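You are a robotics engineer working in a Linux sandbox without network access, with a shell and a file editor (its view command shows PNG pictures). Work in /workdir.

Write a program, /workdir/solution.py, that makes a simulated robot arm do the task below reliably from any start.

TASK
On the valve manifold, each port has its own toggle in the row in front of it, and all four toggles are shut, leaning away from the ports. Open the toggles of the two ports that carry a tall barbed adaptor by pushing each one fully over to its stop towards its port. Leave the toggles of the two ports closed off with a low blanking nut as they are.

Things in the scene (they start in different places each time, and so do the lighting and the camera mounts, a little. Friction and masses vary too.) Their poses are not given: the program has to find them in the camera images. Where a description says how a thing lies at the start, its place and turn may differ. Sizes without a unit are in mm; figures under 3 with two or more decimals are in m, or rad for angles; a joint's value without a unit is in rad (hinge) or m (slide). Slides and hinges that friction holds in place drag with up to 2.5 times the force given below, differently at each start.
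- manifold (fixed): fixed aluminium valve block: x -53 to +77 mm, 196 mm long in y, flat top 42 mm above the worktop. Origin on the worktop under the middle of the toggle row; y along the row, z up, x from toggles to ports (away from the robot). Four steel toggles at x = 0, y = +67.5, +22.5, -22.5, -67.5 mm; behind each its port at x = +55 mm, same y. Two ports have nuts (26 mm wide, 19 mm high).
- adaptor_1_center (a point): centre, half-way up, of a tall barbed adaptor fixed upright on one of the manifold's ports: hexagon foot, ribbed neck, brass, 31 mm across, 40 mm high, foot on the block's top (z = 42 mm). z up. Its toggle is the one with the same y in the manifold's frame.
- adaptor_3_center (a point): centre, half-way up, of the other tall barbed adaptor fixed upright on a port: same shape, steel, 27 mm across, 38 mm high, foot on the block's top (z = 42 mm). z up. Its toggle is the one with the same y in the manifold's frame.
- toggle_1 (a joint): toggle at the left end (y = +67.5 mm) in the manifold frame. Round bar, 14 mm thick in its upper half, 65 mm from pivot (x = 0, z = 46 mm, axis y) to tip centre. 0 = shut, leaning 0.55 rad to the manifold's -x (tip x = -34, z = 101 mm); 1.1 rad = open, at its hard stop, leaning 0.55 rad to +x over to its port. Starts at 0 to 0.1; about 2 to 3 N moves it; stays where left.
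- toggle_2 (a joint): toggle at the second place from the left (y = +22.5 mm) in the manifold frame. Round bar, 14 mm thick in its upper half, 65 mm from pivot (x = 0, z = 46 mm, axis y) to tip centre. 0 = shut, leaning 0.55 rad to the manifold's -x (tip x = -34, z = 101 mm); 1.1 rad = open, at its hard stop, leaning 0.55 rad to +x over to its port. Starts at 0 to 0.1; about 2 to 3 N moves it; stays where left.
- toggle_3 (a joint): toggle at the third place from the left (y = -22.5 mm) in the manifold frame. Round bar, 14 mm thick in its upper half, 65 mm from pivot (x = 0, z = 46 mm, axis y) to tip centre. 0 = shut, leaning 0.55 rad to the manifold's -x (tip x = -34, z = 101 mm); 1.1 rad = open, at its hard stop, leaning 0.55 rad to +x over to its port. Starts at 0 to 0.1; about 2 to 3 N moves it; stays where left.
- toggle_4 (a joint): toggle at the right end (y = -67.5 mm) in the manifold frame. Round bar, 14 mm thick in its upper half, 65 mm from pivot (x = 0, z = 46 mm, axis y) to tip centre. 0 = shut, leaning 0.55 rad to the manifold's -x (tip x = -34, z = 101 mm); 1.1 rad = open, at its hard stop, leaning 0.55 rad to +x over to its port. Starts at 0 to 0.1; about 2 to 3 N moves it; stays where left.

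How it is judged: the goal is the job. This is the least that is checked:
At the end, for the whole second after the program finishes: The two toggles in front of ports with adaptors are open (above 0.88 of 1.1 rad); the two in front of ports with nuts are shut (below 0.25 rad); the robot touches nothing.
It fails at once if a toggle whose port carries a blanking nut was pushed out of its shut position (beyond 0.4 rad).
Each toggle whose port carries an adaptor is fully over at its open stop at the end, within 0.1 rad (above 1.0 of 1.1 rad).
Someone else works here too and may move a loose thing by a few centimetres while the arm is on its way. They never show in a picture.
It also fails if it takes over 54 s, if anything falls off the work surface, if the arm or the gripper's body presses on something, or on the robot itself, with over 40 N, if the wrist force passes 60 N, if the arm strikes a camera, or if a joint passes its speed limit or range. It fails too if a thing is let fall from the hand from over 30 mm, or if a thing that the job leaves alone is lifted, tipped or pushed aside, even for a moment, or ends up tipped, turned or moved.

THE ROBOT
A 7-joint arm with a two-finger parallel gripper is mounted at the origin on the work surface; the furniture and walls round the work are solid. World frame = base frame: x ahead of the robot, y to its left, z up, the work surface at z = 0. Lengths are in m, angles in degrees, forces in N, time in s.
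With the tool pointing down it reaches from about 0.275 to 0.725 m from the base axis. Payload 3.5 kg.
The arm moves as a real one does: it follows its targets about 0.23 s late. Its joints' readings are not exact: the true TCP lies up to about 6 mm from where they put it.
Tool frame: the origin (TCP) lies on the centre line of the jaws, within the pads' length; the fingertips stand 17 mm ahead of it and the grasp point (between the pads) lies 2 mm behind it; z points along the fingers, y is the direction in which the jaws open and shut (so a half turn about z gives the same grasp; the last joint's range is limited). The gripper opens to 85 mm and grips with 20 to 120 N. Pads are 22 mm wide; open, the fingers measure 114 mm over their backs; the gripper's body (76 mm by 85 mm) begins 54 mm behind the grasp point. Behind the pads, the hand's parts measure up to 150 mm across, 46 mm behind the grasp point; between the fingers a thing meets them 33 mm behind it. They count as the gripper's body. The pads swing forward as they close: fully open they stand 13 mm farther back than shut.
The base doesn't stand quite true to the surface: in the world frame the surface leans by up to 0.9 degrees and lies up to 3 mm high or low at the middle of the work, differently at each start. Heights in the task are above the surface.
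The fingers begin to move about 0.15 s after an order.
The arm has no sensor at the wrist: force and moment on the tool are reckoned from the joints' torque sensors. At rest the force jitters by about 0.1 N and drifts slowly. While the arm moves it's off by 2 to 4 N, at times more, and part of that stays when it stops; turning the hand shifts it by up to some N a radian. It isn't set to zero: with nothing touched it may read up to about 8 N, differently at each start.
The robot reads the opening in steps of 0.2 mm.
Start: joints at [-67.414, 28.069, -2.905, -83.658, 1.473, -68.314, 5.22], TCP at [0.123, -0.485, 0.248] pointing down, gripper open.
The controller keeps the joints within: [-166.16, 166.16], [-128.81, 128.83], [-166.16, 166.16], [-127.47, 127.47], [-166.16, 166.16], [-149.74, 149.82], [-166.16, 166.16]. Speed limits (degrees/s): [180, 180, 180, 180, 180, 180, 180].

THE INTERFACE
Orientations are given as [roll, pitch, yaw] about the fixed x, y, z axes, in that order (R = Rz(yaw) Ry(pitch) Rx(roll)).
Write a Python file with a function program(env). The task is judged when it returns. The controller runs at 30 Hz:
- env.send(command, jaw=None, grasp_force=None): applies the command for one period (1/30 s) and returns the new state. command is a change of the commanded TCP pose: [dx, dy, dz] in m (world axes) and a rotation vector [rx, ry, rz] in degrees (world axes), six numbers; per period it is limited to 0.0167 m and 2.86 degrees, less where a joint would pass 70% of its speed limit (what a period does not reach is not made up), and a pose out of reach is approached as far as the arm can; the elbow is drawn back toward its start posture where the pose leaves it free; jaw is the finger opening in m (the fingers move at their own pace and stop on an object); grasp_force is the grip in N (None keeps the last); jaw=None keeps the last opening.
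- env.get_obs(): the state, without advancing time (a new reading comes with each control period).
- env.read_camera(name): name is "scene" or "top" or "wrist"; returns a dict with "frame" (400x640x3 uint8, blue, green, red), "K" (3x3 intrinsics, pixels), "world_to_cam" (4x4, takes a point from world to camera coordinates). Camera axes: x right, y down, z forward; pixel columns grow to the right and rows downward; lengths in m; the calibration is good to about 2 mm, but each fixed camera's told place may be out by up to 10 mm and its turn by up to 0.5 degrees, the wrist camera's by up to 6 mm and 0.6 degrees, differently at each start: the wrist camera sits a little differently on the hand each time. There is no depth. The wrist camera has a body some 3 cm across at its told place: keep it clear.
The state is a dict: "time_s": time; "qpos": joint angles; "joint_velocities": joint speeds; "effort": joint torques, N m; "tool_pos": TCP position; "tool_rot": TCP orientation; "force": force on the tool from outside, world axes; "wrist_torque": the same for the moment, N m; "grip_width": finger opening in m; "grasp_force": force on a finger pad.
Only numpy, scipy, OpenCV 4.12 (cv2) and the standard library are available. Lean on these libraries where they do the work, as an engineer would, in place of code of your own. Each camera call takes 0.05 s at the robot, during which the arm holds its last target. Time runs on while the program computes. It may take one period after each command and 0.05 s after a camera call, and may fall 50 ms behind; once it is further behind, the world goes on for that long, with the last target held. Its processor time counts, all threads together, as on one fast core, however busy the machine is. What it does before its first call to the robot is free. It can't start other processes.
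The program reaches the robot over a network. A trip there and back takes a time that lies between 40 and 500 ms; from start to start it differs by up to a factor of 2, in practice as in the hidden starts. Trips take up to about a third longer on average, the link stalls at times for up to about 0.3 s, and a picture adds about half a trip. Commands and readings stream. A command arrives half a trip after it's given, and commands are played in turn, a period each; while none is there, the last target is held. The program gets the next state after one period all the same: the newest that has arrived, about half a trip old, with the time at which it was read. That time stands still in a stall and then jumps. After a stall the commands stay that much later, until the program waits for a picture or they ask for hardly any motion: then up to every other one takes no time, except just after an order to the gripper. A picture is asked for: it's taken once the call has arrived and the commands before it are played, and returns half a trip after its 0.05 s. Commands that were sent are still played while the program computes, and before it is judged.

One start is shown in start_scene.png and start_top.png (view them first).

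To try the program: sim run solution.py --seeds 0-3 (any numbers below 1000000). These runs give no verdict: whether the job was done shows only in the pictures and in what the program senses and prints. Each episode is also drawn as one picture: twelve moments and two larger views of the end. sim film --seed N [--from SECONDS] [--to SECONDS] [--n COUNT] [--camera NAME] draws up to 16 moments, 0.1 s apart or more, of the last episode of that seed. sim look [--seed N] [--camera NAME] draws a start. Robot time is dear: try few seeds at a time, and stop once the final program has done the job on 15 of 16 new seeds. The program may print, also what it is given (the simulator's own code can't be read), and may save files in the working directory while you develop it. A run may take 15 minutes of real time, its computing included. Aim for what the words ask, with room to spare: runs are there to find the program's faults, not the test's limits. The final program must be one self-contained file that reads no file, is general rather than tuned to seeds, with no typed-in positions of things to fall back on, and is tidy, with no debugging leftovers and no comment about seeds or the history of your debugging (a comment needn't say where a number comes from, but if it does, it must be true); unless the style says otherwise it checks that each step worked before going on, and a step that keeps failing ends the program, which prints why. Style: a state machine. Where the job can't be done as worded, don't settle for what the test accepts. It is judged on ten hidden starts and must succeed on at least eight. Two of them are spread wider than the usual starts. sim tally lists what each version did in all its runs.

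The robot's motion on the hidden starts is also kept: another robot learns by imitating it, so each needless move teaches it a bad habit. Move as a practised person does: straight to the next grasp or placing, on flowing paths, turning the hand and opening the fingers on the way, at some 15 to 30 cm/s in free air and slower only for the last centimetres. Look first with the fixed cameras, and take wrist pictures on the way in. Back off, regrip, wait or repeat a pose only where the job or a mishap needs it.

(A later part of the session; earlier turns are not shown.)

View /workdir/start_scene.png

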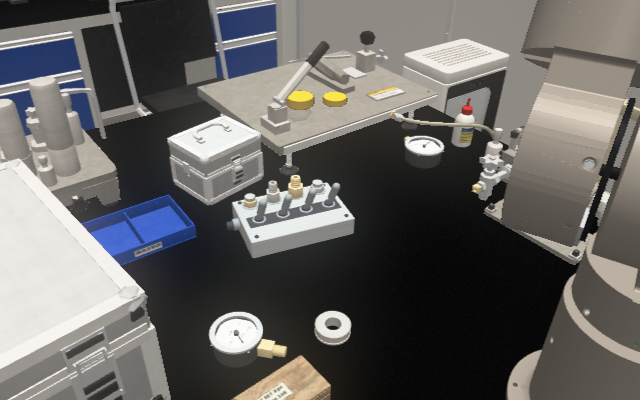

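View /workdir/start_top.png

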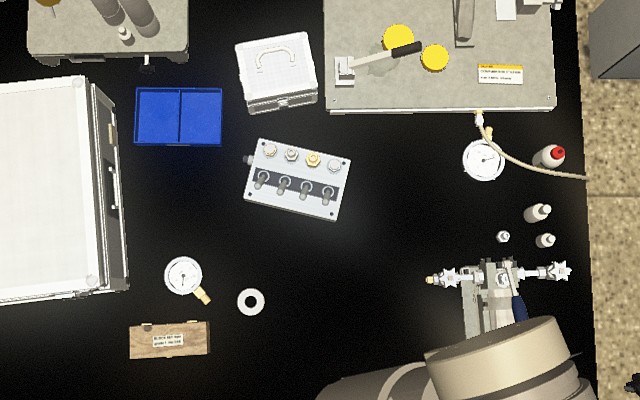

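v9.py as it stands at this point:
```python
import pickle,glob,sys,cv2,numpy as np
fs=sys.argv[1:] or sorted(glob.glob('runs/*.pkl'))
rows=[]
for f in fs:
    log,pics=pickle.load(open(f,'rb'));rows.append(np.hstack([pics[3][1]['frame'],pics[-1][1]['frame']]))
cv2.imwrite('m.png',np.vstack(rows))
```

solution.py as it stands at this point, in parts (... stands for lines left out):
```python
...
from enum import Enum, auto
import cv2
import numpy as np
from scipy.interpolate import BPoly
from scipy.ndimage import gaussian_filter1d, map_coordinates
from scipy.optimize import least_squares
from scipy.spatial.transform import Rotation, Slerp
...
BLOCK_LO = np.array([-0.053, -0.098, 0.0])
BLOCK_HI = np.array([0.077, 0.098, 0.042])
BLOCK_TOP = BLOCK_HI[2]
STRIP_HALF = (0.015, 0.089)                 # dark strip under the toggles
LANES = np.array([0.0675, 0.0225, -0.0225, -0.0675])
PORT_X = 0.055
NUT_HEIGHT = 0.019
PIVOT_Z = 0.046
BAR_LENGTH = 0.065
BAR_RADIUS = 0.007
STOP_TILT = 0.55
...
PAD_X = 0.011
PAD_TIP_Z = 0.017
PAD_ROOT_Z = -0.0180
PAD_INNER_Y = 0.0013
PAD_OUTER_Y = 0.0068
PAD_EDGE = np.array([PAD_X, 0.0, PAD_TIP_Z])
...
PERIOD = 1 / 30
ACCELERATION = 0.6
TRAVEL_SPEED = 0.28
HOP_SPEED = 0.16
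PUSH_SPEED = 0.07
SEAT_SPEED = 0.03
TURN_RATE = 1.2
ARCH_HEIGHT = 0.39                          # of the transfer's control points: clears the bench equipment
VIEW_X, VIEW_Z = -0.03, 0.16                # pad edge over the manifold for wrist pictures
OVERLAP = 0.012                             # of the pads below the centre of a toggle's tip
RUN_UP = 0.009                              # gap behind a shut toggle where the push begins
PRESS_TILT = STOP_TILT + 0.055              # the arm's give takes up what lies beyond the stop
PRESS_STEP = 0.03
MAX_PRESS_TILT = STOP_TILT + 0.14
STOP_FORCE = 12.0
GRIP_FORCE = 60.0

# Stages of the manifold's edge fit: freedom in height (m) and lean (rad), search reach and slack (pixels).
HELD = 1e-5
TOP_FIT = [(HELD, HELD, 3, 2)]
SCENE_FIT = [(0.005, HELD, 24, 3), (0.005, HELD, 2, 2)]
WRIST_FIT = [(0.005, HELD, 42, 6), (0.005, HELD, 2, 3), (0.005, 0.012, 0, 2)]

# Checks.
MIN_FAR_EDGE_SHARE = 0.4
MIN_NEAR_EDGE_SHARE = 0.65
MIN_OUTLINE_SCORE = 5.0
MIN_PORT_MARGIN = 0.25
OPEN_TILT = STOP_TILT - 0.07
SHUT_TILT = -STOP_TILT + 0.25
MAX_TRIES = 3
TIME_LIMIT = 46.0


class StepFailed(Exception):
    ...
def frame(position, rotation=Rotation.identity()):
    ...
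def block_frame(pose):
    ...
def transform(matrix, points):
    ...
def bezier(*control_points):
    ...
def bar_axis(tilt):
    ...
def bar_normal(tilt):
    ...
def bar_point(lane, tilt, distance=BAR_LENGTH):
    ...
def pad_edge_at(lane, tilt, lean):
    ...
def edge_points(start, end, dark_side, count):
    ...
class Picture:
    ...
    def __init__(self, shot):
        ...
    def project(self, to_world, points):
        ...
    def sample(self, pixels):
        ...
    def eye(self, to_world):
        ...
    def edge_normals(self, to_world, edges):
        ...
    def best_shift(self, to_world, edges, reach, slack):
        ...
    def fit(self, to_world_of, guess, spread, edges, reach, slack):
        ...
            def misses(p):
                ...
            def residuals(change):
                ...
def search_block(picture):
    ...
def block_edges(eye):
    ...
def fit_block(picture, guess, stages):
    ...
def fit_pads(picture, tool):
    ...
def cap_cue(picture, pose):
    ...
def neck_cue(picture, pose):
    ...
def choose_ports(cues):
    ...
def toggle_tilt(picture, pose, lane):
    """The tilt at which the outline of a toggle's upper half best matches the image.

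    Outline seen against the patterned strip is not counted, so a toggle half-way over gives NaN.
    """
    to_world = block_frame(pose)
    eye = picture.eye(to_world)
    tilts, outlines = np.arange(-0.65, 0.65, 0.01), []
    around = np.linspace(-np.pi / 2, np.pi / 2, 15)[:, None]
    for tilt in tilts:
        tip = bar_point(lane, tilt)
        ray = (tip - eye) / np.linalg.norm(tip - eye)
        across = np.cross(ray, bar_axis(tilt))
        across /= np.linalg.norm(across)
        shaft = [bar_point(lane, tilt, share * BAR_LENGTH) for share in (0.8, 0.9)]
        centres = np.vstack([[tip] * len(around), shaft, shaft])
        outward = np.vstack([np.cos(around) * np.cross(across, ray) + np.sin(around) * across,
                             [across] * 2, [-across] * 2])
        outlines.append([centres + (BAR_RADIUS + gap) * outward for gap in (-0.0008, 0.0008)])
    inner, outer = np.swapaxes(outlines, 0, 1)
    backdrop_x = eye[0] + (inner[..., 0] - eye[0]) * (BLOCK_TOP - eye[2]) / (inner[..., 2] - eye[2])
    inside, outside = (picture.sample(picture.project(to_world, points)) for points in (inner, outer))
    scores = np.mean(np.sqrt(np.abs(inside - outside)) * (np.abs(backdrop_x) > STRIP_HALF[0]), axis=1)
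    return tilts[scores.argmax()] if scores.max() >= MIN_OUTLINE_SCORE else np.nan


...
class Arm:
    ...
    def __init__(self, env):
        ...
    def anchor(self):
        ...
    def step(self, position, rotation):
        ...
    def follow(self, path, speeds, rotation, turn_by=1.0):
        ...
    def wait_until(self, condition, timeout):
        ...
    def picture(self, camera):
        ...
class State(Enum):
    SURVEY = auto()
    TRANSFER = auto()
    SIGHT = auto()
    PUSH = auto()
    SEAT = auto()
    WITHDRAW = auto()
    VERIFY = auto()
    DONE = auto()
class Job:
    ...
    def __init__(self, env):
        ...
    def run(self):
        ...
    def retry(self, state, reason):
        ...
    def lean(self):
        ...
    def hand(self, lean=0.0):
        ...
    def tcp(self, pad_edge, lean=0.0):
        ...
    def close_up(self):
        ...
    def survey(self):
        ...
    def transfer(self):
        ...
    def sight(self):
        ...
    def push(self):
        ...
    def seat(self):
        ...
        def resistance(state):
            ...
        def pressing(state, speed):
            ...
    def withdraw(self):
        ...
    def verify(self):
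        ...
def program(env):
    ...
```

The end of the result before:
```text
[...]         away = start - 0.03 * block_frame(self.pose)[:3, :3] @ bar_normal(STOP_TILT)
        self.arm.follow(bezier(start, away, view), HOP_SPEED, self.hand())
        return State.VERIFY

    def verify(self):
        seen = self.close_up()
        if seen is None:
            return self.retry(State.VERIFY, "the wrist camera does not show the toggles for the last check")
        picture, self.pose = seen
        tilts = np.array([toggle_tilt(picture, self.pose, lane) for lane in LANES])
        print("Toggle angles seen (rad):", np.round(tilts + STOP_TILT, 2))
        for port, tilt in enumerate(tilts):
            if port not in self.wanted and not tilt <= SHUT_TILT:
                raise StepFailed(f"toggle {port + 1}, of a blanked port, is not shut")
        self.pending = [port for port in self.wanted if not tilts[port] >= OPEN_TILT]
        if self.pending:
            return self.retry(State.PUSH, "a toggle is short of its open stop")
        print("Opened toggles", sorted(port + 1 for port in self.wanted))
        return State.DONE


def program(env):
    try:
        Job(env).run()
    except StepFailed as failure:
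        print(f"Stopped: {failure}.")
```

```bash
cd /workdir; sed -i 's/STOP_TILT + 0.055  /STOP_TILT + 0.06   /; s/OPEN_TILT = STOP_TILT - 0.07/OPEN_TILT = STOP_TILT - 0.06/' solution.py; grep -n "^PRESS_TILT\|^OPEN_TILT" solution.py; sim run solution.py --seeds 5000-5007
```

```text
49:PRESS_TILT = STOP_TILT + 0.06               # the arm's give takes up what lies beyond the stop
66:OPEN_TILT = STOP_TILT - 0.06
seed 5000: ran (12.34 s, 0.19 s of it while the program computed)
  peaks (forces smoothed over 0.04 s; joint_speed as a share of its limit): {'wrist_N': 28.71, 'joint_speed': 0.16}
  printed:
    Toggle angles seen (rad): [1.12 1.12 0.03 0.06]
    Opened toggles [1, 2]
seed 5001: ran (12.54 s, 0.23 s of it while the program computed)
  peaks (forces smoothed over 0.04 s; joint_speed as a share of its limit): {'wrist_N': 24.78, 'joint_speed': 0.17}
  printed:
    Toggle angles seen (rad): [0.09 1.11 0.05 1.1 ]
    Opened toggles [2, 4]
seed 5002: ran (12.62 s, 0.14 s of it while the program computed)
  peaks (forces smoothed over 0.04 s; joint_speed as a share of its limit): {'wrist_N': 20.31, 'joint_speed': 0.27}
  printed:
    Toggle angles seen (rad): [1.11 0.01 1.11 0.08]
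    Opened toggles [1, 3]
seed 5003: ran (11.87 s, 0.22 s of it while the program computed)
  peaks (forces smoothed over 0.04 s; joint_speed as a share of its limit): {'wrist_N': 21.78, 'joint_speed': 0.18}
  printed:
    Toggle angles seen (rad): [0.09 1.11 1.11 0.07]
    Opened toggles [2, 3]
seed 5004: ran (12.14 s, 0.14 s of it while the program computed)
  peaks (forces smoothed over 0.04 s; joint_speed as a share of its limit): {'wrist_N': 22.8, 'joint_speed': 0.18}
  printed:
    Toggle angles seen (rad): [0.04 1.11 0.05 1.1 ]
    Opened toggles [2, 4]
seed 5005: ran (12.7 s, 0.19 s of it while the program computed)
  peaks (forces smoothed over 0.04 s; joint_speed as a share of its limit): {'wrist_N': 21.67, 'joint_speed': 0.25}
  printed:
    Toggle angles seen (rad): [0.02 1.11 1.11 0.  ]
    Opened toggles [2, 3]
seed 5006: ran (12.79 s, 0.14 s of it while the program computed)
  peaks (forces smoothed over 0.04 s; joint_speed as a share of its limit): {'wrist_N': 22.86, 'joint_speed': 0.17}
  printed:
    Toggle angles seen (rad): [1.13 0.11 0.03 1.12]
    Opened toggles [1, 4]
seed 5007: ran (12.07 s, 0.14 s of it while the program computed)
  peaks (forces smoothed over 0.04 s; joint_speed as a share of its limit): {'wrist_N': 29.62, 'joint_speed': 0.16}
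  printed:
    Toggle angles seen (rad): [0.09 1.12 0.07 1.11]
    Opened toggles [2, 4]
seed 5000 drawn, picture: /workdir/pics/film_42_5000.png
seed 5001 drawn, picture: /workdir/pics/film_42_5001.png
seed 5002 drawn, picture: /workdir/pics/film_42_5002.png
seed 5003 drawn, picture: /workdir/pics/film_42_5003.png
seed 5004 drawn, picture: /workdir/pics/film_42_5004.png
seed 5005 drawn, picture: /workdir/pics/film_42_5005.png
seed 5006 drawn, picture: /workdir/pics/film_42_5006.png
seed 5007 drawn, picture: /workdir/pics/film_42_5007.png
8 run
```

```bash
cd /workdir; sim run solution.py --seeds 5008-5015 | grep -v drawn; python3 - <<'E'
import glob,cv2,numpy as np
T=[]
for s in range(5000,5016):
    im=cv2.imread(glob.glob(f'pics/film_*_{s}.png')[0])[695:975,60:540].copy();cv2.putText(im,str(s),(5,270),0,.7,(0,255,255),2);T.append(im)
cv2.imwrite('m.png',np.vstack([np.hstack(T[i:i+4]) for i in range(0,16,4)]))
E
sim tally
```

View /workdir/m.png

```text
seed 5008: ran (15.55 s, 0.33 s of it while the program computed)
  peaks (forces smoothed over 0.04 s; joint_speed as a share of its limit): {'wrist_N': 25.42, 'joint_speed': 0.15}
  printed:
    Toggle angles seen (rad): [0.03 0.01 1.11 0.31]
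    Trying again: a toggle is short of its open stop.
    Toggle angles seen (rad): [0.05 0.05 1.13 1.13]
    Opened toggles [3, 4]
seed 5009: ran (12.2 s, 0.2 s of it while the program computed)
  peaks (forces smoothed over 0.04 s; joint_speed as a share of its limit): {'wrist_N': 23.44, 'joint_speed': 0.17}
  printed:
    Toggle angles seen (rad): [0.04 1.11 0.05 1.1 ]
    Opened toggles [2, 4]
seed 5010: ran (12.11 s, 0.19 s of it while the program computed)
  peaks (forces smoothed over 0.04 s; joint_speed as a share of its limit): {'wrist_N': 24.59, 'joint_speed': 0.16}
  printed:
    Toggle angles seen (rad): [1.11 1.11 0.06 0.02]
    Opened toggles [1, 2]
seed 5011: ran (12.1 s, 0.19 s of it while the program computed)
  peaks (forces smoothed over 0.04 s; joint_speed as a share of its limit): {'wrist_N': 31.82, 'joint_speed': 0.16}
  printed:
    Toggle angles seen (rad): [0.09 0.06 1.1  1.09]
    Opened toggles [3, 4]
seed 5012: ran (12.42 s, 0.12 s of it while the program computed)
  peaks (forces smoothed over 0.04 s; joint_speed as a share of its limit): {'wrist_N': 23.11, 'joint_speed': 0.17}
  printed:
    Toggle angles seen (rad): [1.12 0.07 0.1  1.11]
    Opened toggles [1, 4]
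seed 5013: ran (12.07 s, 0.19 s of it while the program computed)
  peaks (forces smoothed over 0.04 s; joint_speed as a share of its limit): {'wrist_N': 21.91, 'joint_speed': 0.18}
  printed:
    Toggle angles seen (rad): [1.11 0.03 1.11 0.02]
    Opened toggles [1, 3]
seed 5014: ran (11.83 s, 0.2 s of it while the program computed)
  peaks (forces smoothed over 0.04 s; joint_speed as a share of its limit): {'wrist_N': 31.12, 'joint_speed': 0.18}
  printed:
    Toggle angles seen (rad): [1.11 1.11 0.05 0.12]
    Opened toggles [1, 2]
seed 5015: ran (12.07 s, 0.21 s of it while the program computed)
  peaks (forces smoothed over 0.04 s; joint_speed as a share of its limit): {'wrist_N': 22.31, 'joint_speed': 0.25}
  printed:
    Toggle angles seen (rad): [ 0.08 -0.01  1.1   1.1 ]
    Opened toggles [3, 4]
8 run
version 1, cap.py: 1 runs, on seeds 0; peak wrist force 0 N, highest fall 0 mm, largest shift of a thing to be left alone 0 mm
version 2, cap.py: 19 runs, on seeds 1-11,105,110,114,116,120,126,132,137; peak wrist force 0 N, highest fall 0 mm, largest shift of a thing to be left alone 0 mm
version 3, hov.py: 2 runs, on seeds 0-1; peak wrist force 62 N, highest fall 0 mm, largest shift of a thing to be left alone 0 mm
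version 4, hov2.py: 1 runs, on seeds 0; peak wrist force 1 N, highest fall 0 mm, largest shift of a thing to be left alone 0 mm
version 5, exp.py: 2 runs, on seeds 1,3; peak wrist force 27 N, highest fall 0 mm, largest shift of a thing to be left alone 0 mm
version 6, exp.py: 4 runs, on seeds 6-7,114,123; peak wrist force 23 N, highest fall 0 mm, largest shift of a thing to be left alone 0 mm
version 7, exp.py: 4 runs, on seeds 205,212,226,290; peak wrist force 29 N, highest fall 0 mm, largest shift of a thing to be left alone 0 mm
version 8, exp.py: 1 runs, on seeds 8; peak wrist force 17 N, highest fall 0 mm, largest shift of a thing to be left alone 0 mm
version 9, solution.py as it stands: 16 runs, on seeds 5000-5015; peak wrist force 32 N, highest fall 0 mm, largest shift of a thing to be left alone 0 mm
```

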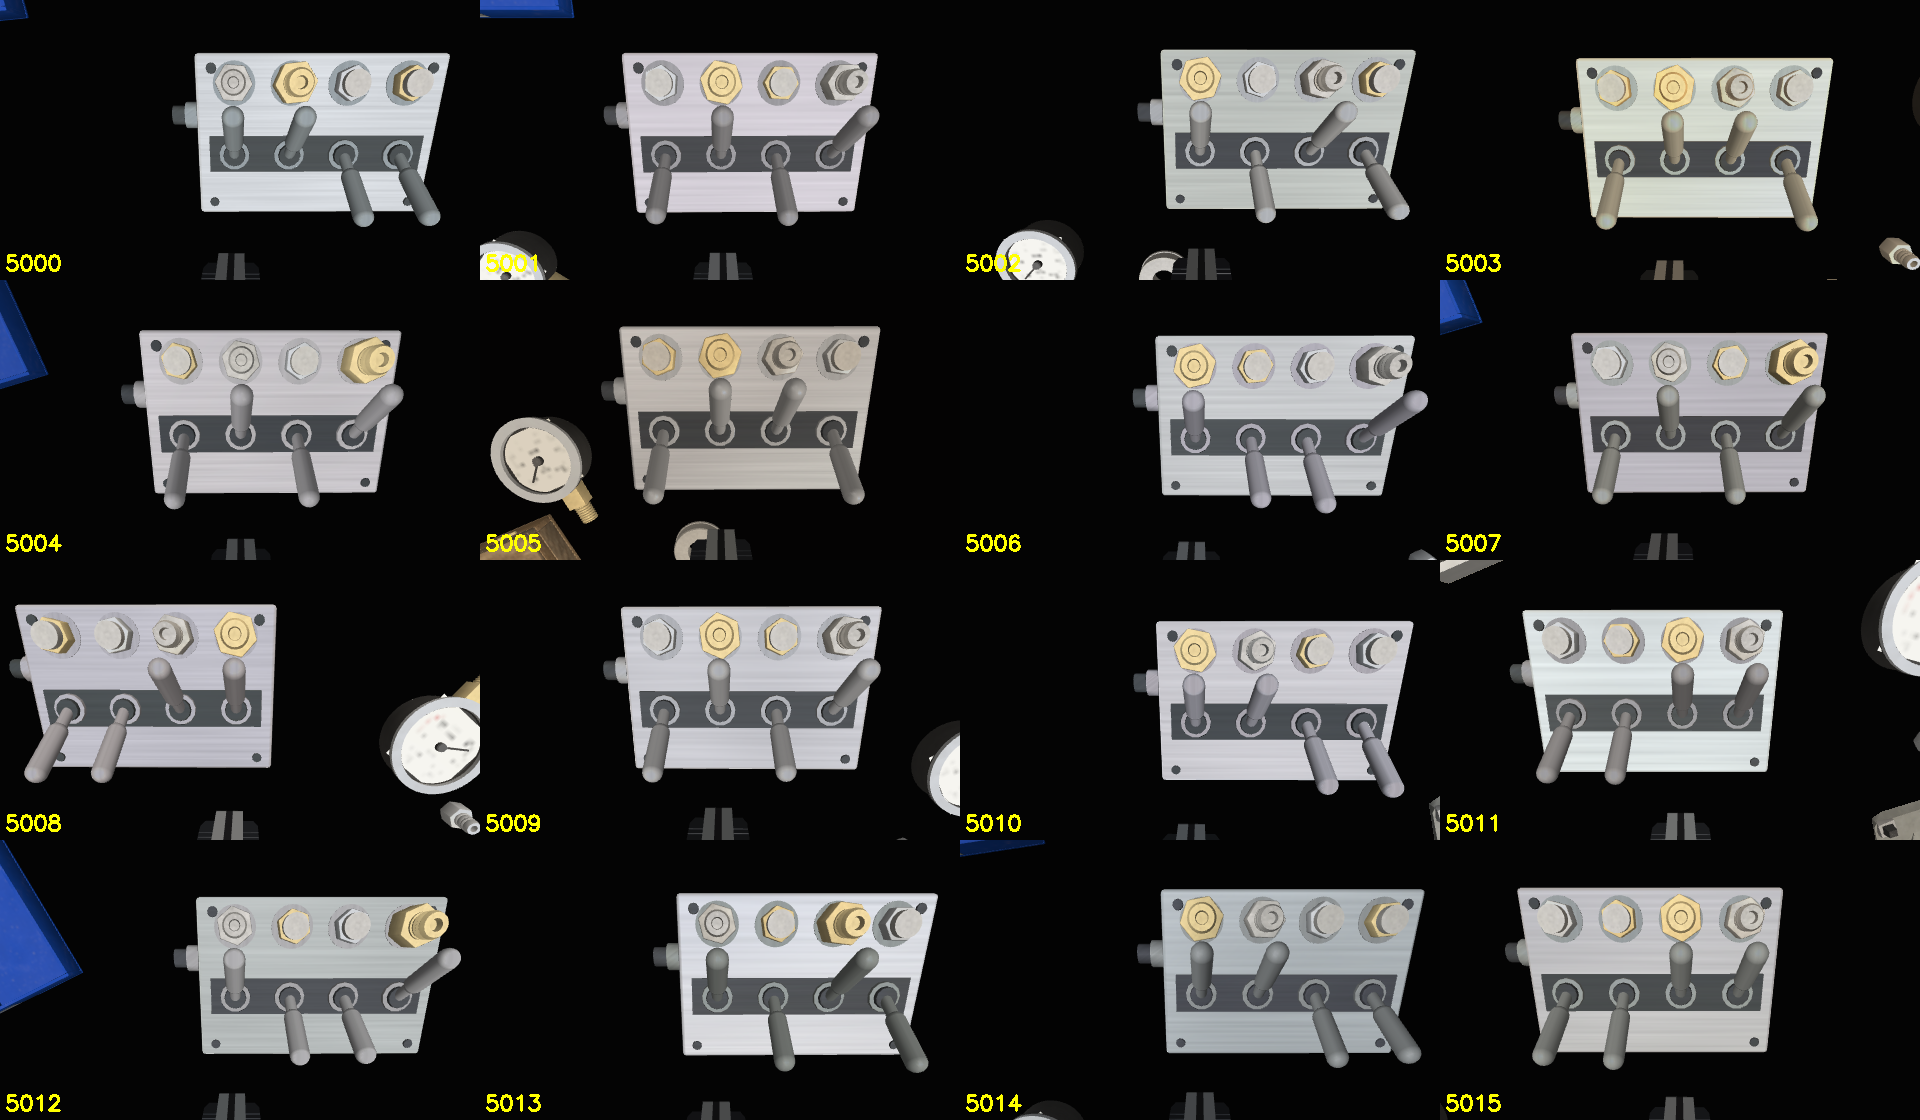

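```bash
cd /workdir; sim film --seed 5008 --from 5 --to 11.2 --n 8 --camera wrist
```

```text
picture: /workdir/pics/part_2_5008.png
```

View /workdir/pics/part_2_5008.png

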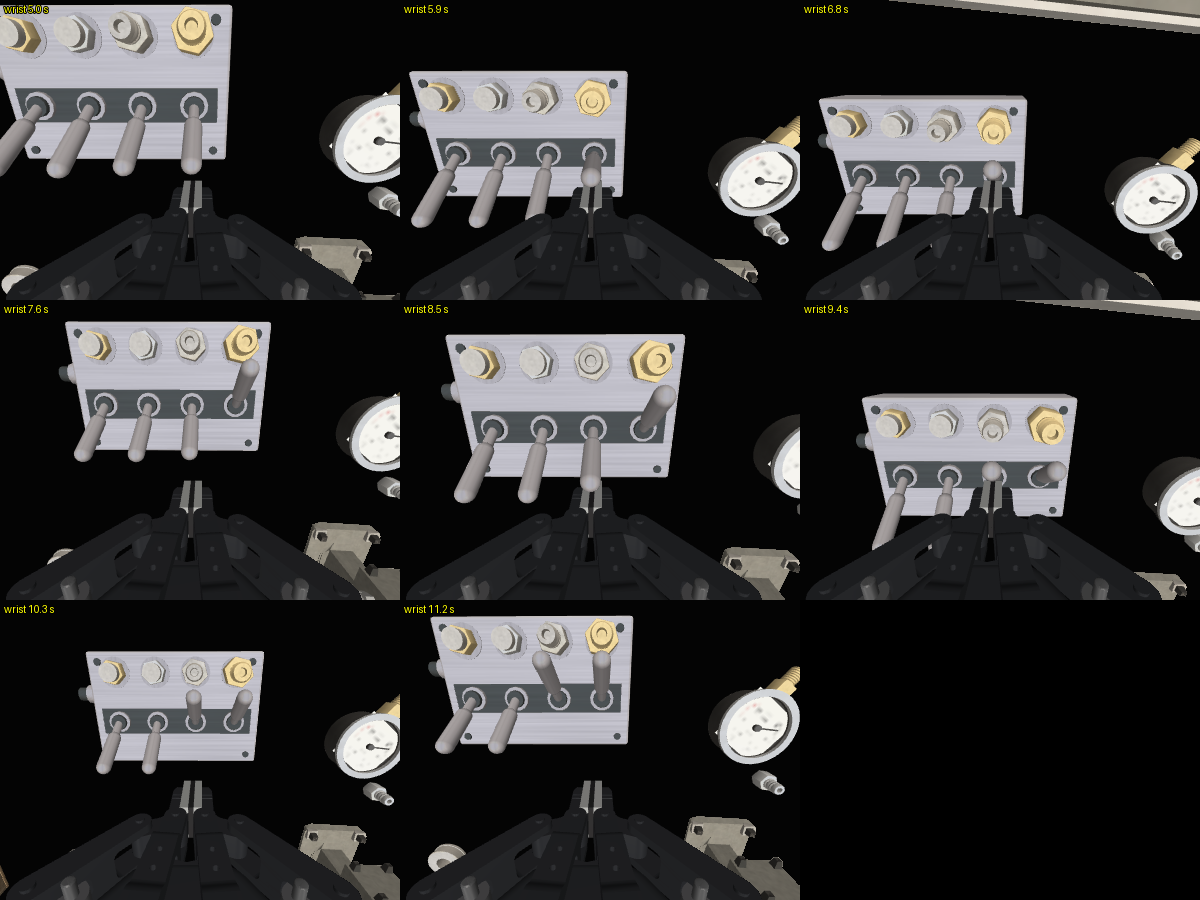

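```bash
cd /workdir; cat solution.py harness.py > exp.py; sim run exp.py --seeds 5008 | grep -i "angles\|runs/"
cat > t4.py <<'E'
import pickle,glob
src=open('solution.py').read()
for expr in ("np.sqrt(np.abs(inside - outside))","np.minimum(np.abs(inside - outside)/30,1)","np.minimum(np.abs(inside - outside)/20,1)","np.minimum(np.abs(inside - outside)/12,1)"):
    s=src.replace("np.sqrt(np.abs(inside - outside))",expr).replace("    return tilts[scores.argmax()] if","    return tilts[scores.argmax()]+.55,scores.max(),scores[np.abs(tilts-tilts[scores.argmax()])>.2].max()\n    return 0 if")
    exec(s);A=[]
    for f in sorted(glob.glob('runs/*.pkl')):
        log,pics=pickle.load(open(f,'rb'));a=Picture(pics[0][1]);p,q=fit_block(a,search_block(a),TOP_FIT)
        for _,c,o,_ in pics[3:]:
            w=Picture(c);p2,q=fit_block(w,p,WRIST_FIT);A+=[toggle_tilt(w,p2,l) for l in LANES]
    A=np.array(A);print(expr,len(A),'min true',np.sort(A[:,1])[:4].round(2),'max other',np.sort(A[:,2])[-4:].round(2),'min ratio',np.sort(A[:,1]/A[:,2])[:3].round(2));print(np.sort(A[:,0]).round(2))
E
python3 t4.py
```

```text
    Toggle angles seen (rad): [0.03 0.01 1.12 1.09]
    runs/1799222720840111888.pkl
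np.sqrt(np.abs(inside - outside)) 52 min true [5.57 6.68 7.25 7.47] max other [5.79 5.93 6.26 6.66] min ratio [1.08 1.44 1.49]
[-0.01  0.    0.    0.    0.    0.01  0.01  0.01  0.01  0.02  0.03  0.03
  0.03  0.03  0.04  0.04  0.04  0.04  0.04  0.05  0.05  0.06  0.06  0.06
  0.06  0.06  0.06  0.06  0.07  0.07  0.07  0.07  0.07  0.08  0.08  0.09
  0.09  0.09  0.1   1.    1.09  1.1   1.1   1.1   1.1   1.1   1.1   1.1
  1.1   1.11  1.11  1.11]
np.minimum(np.abs(inside - outside)/30,1) 52 min true [0.77 0.84 0.89 0.92] max other [0.68 0.69 0.69 0.76] min ratio [1.31 1.44 1.45]
[-0.04 -0.03 -0.03 -0.03 -0.02 -0.02 -0.02 -0.01 -0.01  0.    0.    0.01
  0.02  0.02  0.02  0.02  0.03  0.03  0.04  0.05  0.05  0.05  0.05  0.05
  0.06  0.06  0.06  0.06  0.06  0.06  0.07  0.07  0.07  0.08  0.09  0.09
  0.1   0.11  0.11  1.01  1.09  1.09  1.09  1.09  1.1   1.1   1.11  1.11
  1.11  1.11  1.11  1.12]
np.minimum(np.abs(inside - outside)/20,1) 52 min true [0.84 0.84 0.89 0.95] max other [0.81 0.81 0.83 0.84] min ratio [1.19 1.2  1.23]
[-0.05 -0.04 -0.03 -0.03 -0.03 -0.03 -0.03 -0.02 -0.01 -0.01  0.    0.
  0.    0.02  0.02  0.02  0.02  0.03  0.03  0.03  0.04  0.04  0.04  0.04
  0.05  0.05  0.06  0.06  0.06  0.06  0.06  0.06  0.06  0.07  0.07  0.09
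  0.09  0.1   0.11  1.01  1.09  1.09  1.09  1.09  1.09  1.1   1.1   1.1
  1.11  1.11  1.11  1.12]
np.minimum(np.abs(inside - outside)/12,1) 52 min true [0.84 0.89 0.94 0.97] max other [0.91 0.92 0.96 0.96] min ratio [1.04 1.04 1.09]
[-0.07 -0.05 -0.04 -0.04 -0.03 -0.03 -0.03 -0.03 -0.02 -0.01 -0.01 -0.01
 -0.01 -0.01  0.01  0.01  0.01  0.02  0.03  0.03  0.03  0.03  0.03  0.04
  0.04  0.04  0.04  0.04  0.05  0.05  0.06  0.06  0.07  0.07  0.07  0.07
  0.07  0.09  0.09  1.01  1.05  1.09  1.09  1.09  1.1   1.1   1.1   1.1
  1.11  1.11  1.12  1.12]
```

```bash
cd /workdir; sed -i 's|^for expr in .*|for expr in ["np.tanh(np.abs(inside - outside)/%d)"%k for k in (25,35,50,70)]:|' t4.py; python3 t4.py
```

```text
np.tanh(np.abs(inside - outside)/25) 52 min true [0.74 0.82 0.88 0.89] max other [0.67 0.68 0.68 0.75] min ratio [1.33 1.41 1.46]
[-0.01  0.    0.    0.    0.01  0.01  0.01  0.01  0.02  0.02  0.02  0.03
  0.03  0.03  0.03  0.04  0.04  0.05  0.05  0.05  0.05  0.05  0.06  0.06
  0.06  0.06  0.06  0.06  0.06  0.07  0.07  0.07  0.07  0.07  0.08  0.08
  0.09  0.09  0.11  1.01  1.09  1.09  1.1   1.1   1.1   1.1   1.1   1.11
  1.11  1.11  1.11  1.11]
np.tanh(np.abs(inside - outside)/35) 52 min true [0.65 0.78 0.81 0.83] max other [0.6  0.6  0.62 0.67] min ratio [1.35 1.46 1.58]
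[-0.01 -0.01  0.    0.    0.01  0.01  0.01  0.01  0.02  0.02  0.02  0.03
  0.03  0.03  0.03  0.04  0.04  0.05  0.05  0.05  0.05  0.05  0.06  0.06
  0.06  0.06  0.06  0.06  0.06  0.07  0.07  0.07  0.08  0.08  0.08  0.09
  0.09  0.1   0.11  1.01  1.09  1.09  1.1   1.1   1.1   1.1   1.1   1.11
  1.11  1.11  1.11  1.11]
np.tanh(np.abs(inside - outside)/50) 52 min true [0.54 0.68 0.72 0.75] max other [0.52 0.56 0.58 0.59] min ratio [1.24 1.6  1.64]
[-0.01 -0.01  0.    0.    0.    0.01  0.01  0.01  0.02  0.02  0.02  0.03
  0.03  0.03  0.04  0.04  0.04  0.05  0.05  0.05  0.05  0.05  0.06  0.06
  0.06  0.06  0.06  0.06  0.06  0.06  0.07  0.07  0.07  0.08  0.08  0.08
  0.09  0.09  0.11  1.    1.09  1.1   1.1   1.1   1.1   1.1   1.1   1.1
  1.1   1.11  1.11  1.11]
np.tanh(np.abs(inside - outside)/70) 52 min true [0.44 0.55 0.65 0.65] max other [0.44 0.47 0.51 0.53] min ratio [1.15 1.6  1.61]
[-0.01  0.    0.    0.    0.    0.    0.01  0.01  0.02  0.02  0.02  0.03
  0.03  0.03  0.04  0.04  0.04  0.05  0.05  0.05  0.05  0.06  0.06  0.06
  0.06  0.06  0.06  0.06  0.06  0.06  0.07  0.07  0.07  0.08  0.08  0.08
  0.09  0.09  0.11  1.    1.1   1.1   1.1   1.1   1.1   1.1   1.1   1.1
  1.1   1.1   1.11  1.11]
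```

```bash
cd /workdir; python3 - <<'E'
s=open('solution.py').read()
s=s.replace("    scores = np.mean(np.sqrt(np.abs(inside - outside)) *","    edged = np.tanh(np.abs(inside - outside) / 35)      # a complete outline outweighs a few strong edges\n    scores = np.mean(edged *").replace("MIN_OUTLINE_SCORE = 5.0","MIN_OUTLINE_SCORE = 0.55")
open('solution.py','w').write(s)
E
grep -n -A2 "edged =" solution.py; sim run solution.py --seeds 7000-7007 | grep -v "drawn\|printed"
```

```text
299:    edged = np.tanh(np.abs(inside - outside) / 35)      # a complete outline outweighs a few strong edges
300-    scores = np.mean(edged * (np.abs(backdrop_x) > STRIP_HALF[0]), axis=1)
301-    return tilts[scores.argmax()] if scores.max() >= MIN_OUTLINE_SCORE else np.nan
seed 7000: ran (12.05 s, 0.19 s of it while the program computed)
  peaks (forces smoothed over 0.04 s; joint_speed as a share of its limit): {'wrist_N': 27.08, 'joint_speed': 0.18}
    Toggle angles seen (rad): [0.04 1.1  1.1  0.  ]
    Opened toggles [2, 3]
seed 7001: ran (13.0 s, 0.19 s of it while the program computed)
  peaks (forces smoothed over 0.04 s; joint_speed as a share of its limit): {'wrist_N': 24.2, 'joint_speed': 0.25}
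    Toggle angles seen (rad): [1.11 0.09 1.11 0.07]
    Opened toggles [1, 3]
seed 7002: ran (12.52 s, 0.14 s of it while the program computed)
  peaks (forces smoothed over 0.04 s; joint_speed as a share of its limit): {'wrist_N': 19.75, 'joint_speed': 0.24}
    Toggle angles seen (rad): [1.12 0.08 1.11 0.11]
    Opened toggles [1, 3]
seed 7003: ran (12.55 s, 0.12 s of it while the program computed)
  peaks (forces smoothed over 0.04 s; joint_speed as a share of its limit): {'wrist_N': 26.15, 'joint_speed': 0.17}
    Toggle angles seen (rad): [1.12 0.02 0.04 1.13]
    Opened toggles [1, 4]
seed 7004: ran (12.5 s, 0.19 s of it while the program computed)
  peaks (forces smoothed over 0.04 s; joint_speed as a share of its limit): {'wrist_N': 22.03, 'joint_speed': 0.24}
    Toggle angles seen (rad): [1.1  0.09 0.09 1.13]
    Opened toggles [1, 4]
seed 7005: ran (12.31 s, 0.25 s of it while the program computed)
  peaks (forces smoothed over 0.04 s; joint_speed as a share of its limit): {'wrist_N': 28.05, 'joint_speed': 0.14}
    Toggle angles seen (rad): [0.11 1.11 0.01 1.1 ]
    Opened toggles [2, 4]
seed 7006: ran (12.73 s, 0.14 s of it while the program computed)
  peaks (forces smoothed over 0.04 s; joint_speed as a share of its limit): {'wrist_N': 26.45, 'joint_speed': 0.26}
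    Toggle angles seen (rad): [0.02 1.11 1.11 0.03]
    Opened toggles [2, 3]
seed 7007: ran (12.01 s, 0.14 s of it while the program computed)
  peaks (forces smoothed over 0.04 s; joint_speed as a share of its limit): {'wrist_N': 21.93, 'joint_speed': 0.22}
    Toggle angles seen (rad): [0.03 0.03 1.11 1.1 ]
    Opened toggles [3, 4]
8 run
```

```bash
cd /workdir; sim run solution.py --seeds 7008-7015 | grep -v "drawn\|printed"; python3 - <<'E'
import glob,cv2,numpy as np
T=[]
for s in range(7000,7016):
    im=cv2.imread(glob.glob(f'pics/film_*_{s}.png')[0])[695:975,60:540].copy();cv2.putText(im,str(s),(5,270),0,.7,(0,255,255),2);T.append(im)
cv2.imwrite('m.png',np.vstack([np.hstack(T[i:i+4]) for i in range(0,16,4)]))
E
sim tally | tail -2; grep -n -i "seed\|dbg\|open(" solution.py
```

View /workdir/m.png

```text
seed 7008: ran (12.52 s, 0.13 s of it while the program computed)
  peaks (forces smoothed over 0.04 s; joint_speed as a share of its limit): {'wrist_N': 22.17, 'joint_speed': 0.17}
    Toggle angles seen (rad): [0.05 1.11 0.04 1.11]
    Opened toggles [2, 4]
seed 7009: ran (11.96 s, 0.14 s of it while the program computed)
  peaks (forces smoothed over 0.04 s; joint_speed as a share of its limit): {'wrist_N': 19.49, 'joint_speed': 0.25}
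    Toggle angles seen (rad): [0.02 0.09 1.11 1.11]
    Opened toggles [3, 4]
seed 7010: ran (11.8 s, 0.2 s of it while the program computed)
  peaks (forces smoothed over 0.04 s; joint_speed as a share of its limit): {'wrist_N': 24.79, 'joint_speed': 0.25}
    Toggle angles seen (rad): [0.04 1.1  0.01 1.11]
    Opened toggles [2, 4]
seed 7011: ran (12.68 s, 0.13 s of it while the program computed)
  peaks (forces smoothed over 0.04 s; joint_speed as a share of its limit): {'wrist_N': 29.62, 'joint_speed': 0.17}
    Toggle angles seen (rad): [1.11 0.04 0.05 1.12]
    Opened toggles [1, 4]
seed 7012: ran (16.92 s, 0.22 s of it while the program computed)
  peaks (forces smoothed over 0.04 s; joint_speed as a share of its limit): {'wrist_N': 24.85, 'joint_speed': 0.26}
    Toggle angles seen (rad): [0.1  0.01 1.11  nan]
    Trying again: a toggle is short of its open stop.
    Toggle angles seen (rad): [0.12 0.04 1.12 1.12]
    Opened toggles [3, 4]
seed 7013: ran (12.41 s, 0.13 s of it while the program computed)
  peaks (forces smoothed over 0.04 s; joint_speed as a share of its limit): {'wrist_N': 26.77, 'joint_speed': 0.16}
    Toggle angles seen (rad): [ 0.04 -0.02  1.11  1.11]
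    Opened toggles [3, 4]
seed 7014: ran (11.88 s, 0.14 s of it while the program computed)
  peaks (forces smoothed over 0.04 s; joint_speed as a share of its limit): {'wrist_N': 22.77, 'joint_speed': 0.15}
    Toggle angles seen (rad): [0.02 0.04 1.11 1.11]
    Opened toggles [3, 4]
seed 7015: ran (12.5 s, 0.14 s of it while the program computed)
  peaks (forces smoothed over 0.04 s; joint_speed as a share of its limit): {'wrist_N': 23.14, 'joint_speed': 0.17}
    Toggle angles seen (rad): [0.03 1.12 0.01 1.12]
    Opened toggles [2, 4]
8 run
version 10, exp.py: 1 runs, on seeds 5008; peak wrist force 26 N, highest fall 0 mm, largest shift of a thing to be left alone 0 mm
version 11, solution.py as it stands: 16 runs, on seeds 7000-7015; peak wrist force 30 N, highest fall 0 mm, largest shift of a thing to be left alone 0 mm
```

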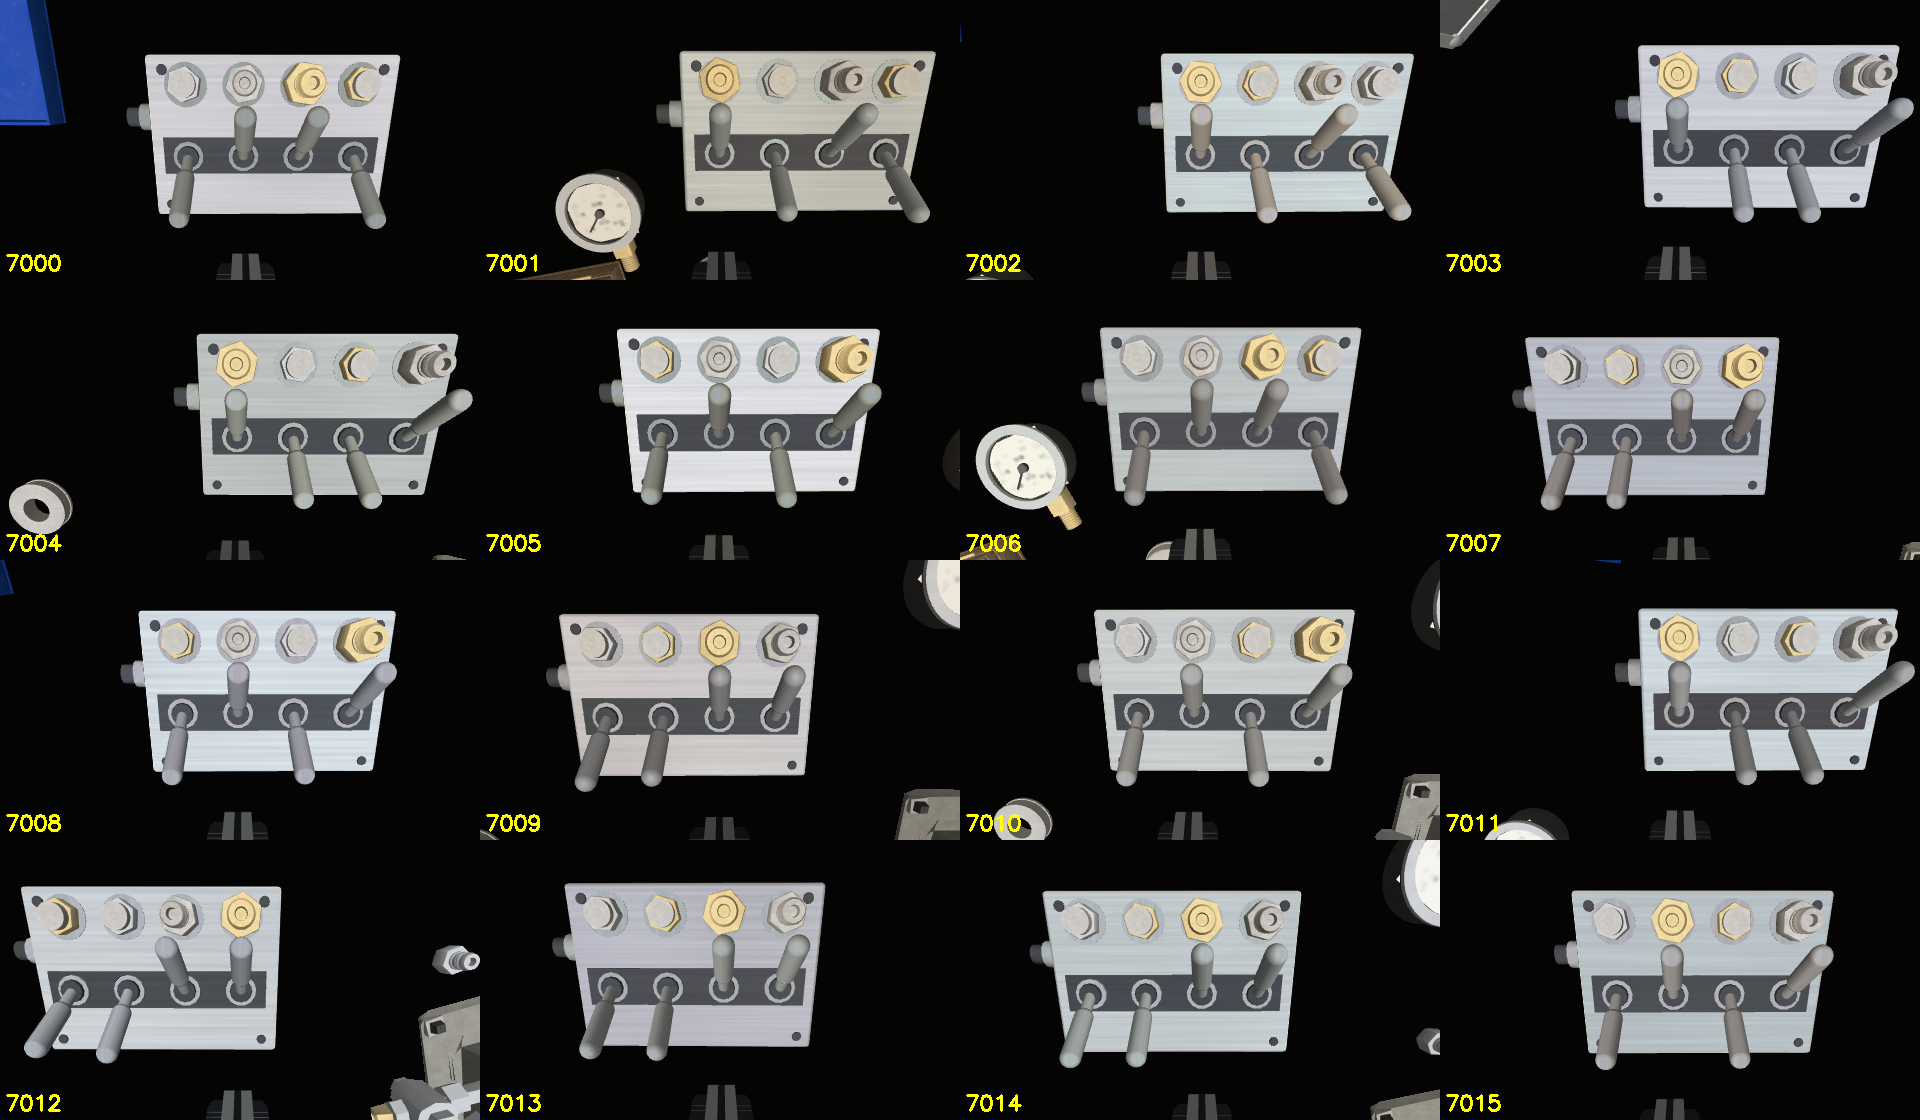

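```bash
cd /workdir; sim film --seed 7012 --from 6.5 --to 11.5 --n 6 --camera wrist
```

View /workdir/pics/part_3_7012.png

```text
picture: /workdir/pics/part_3_7012.png
```

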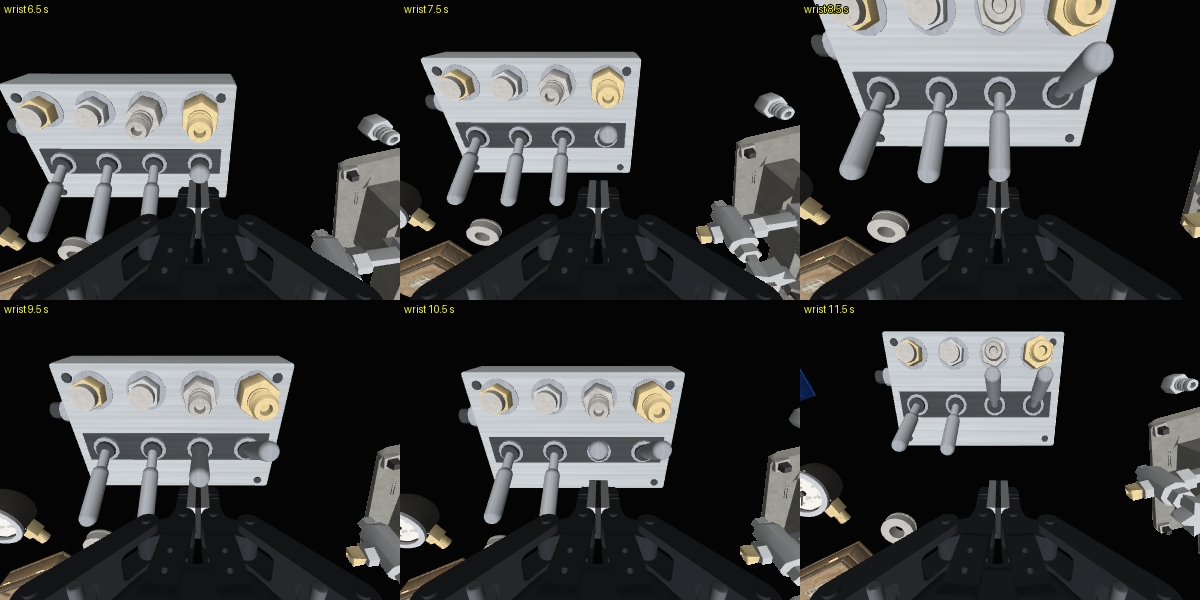

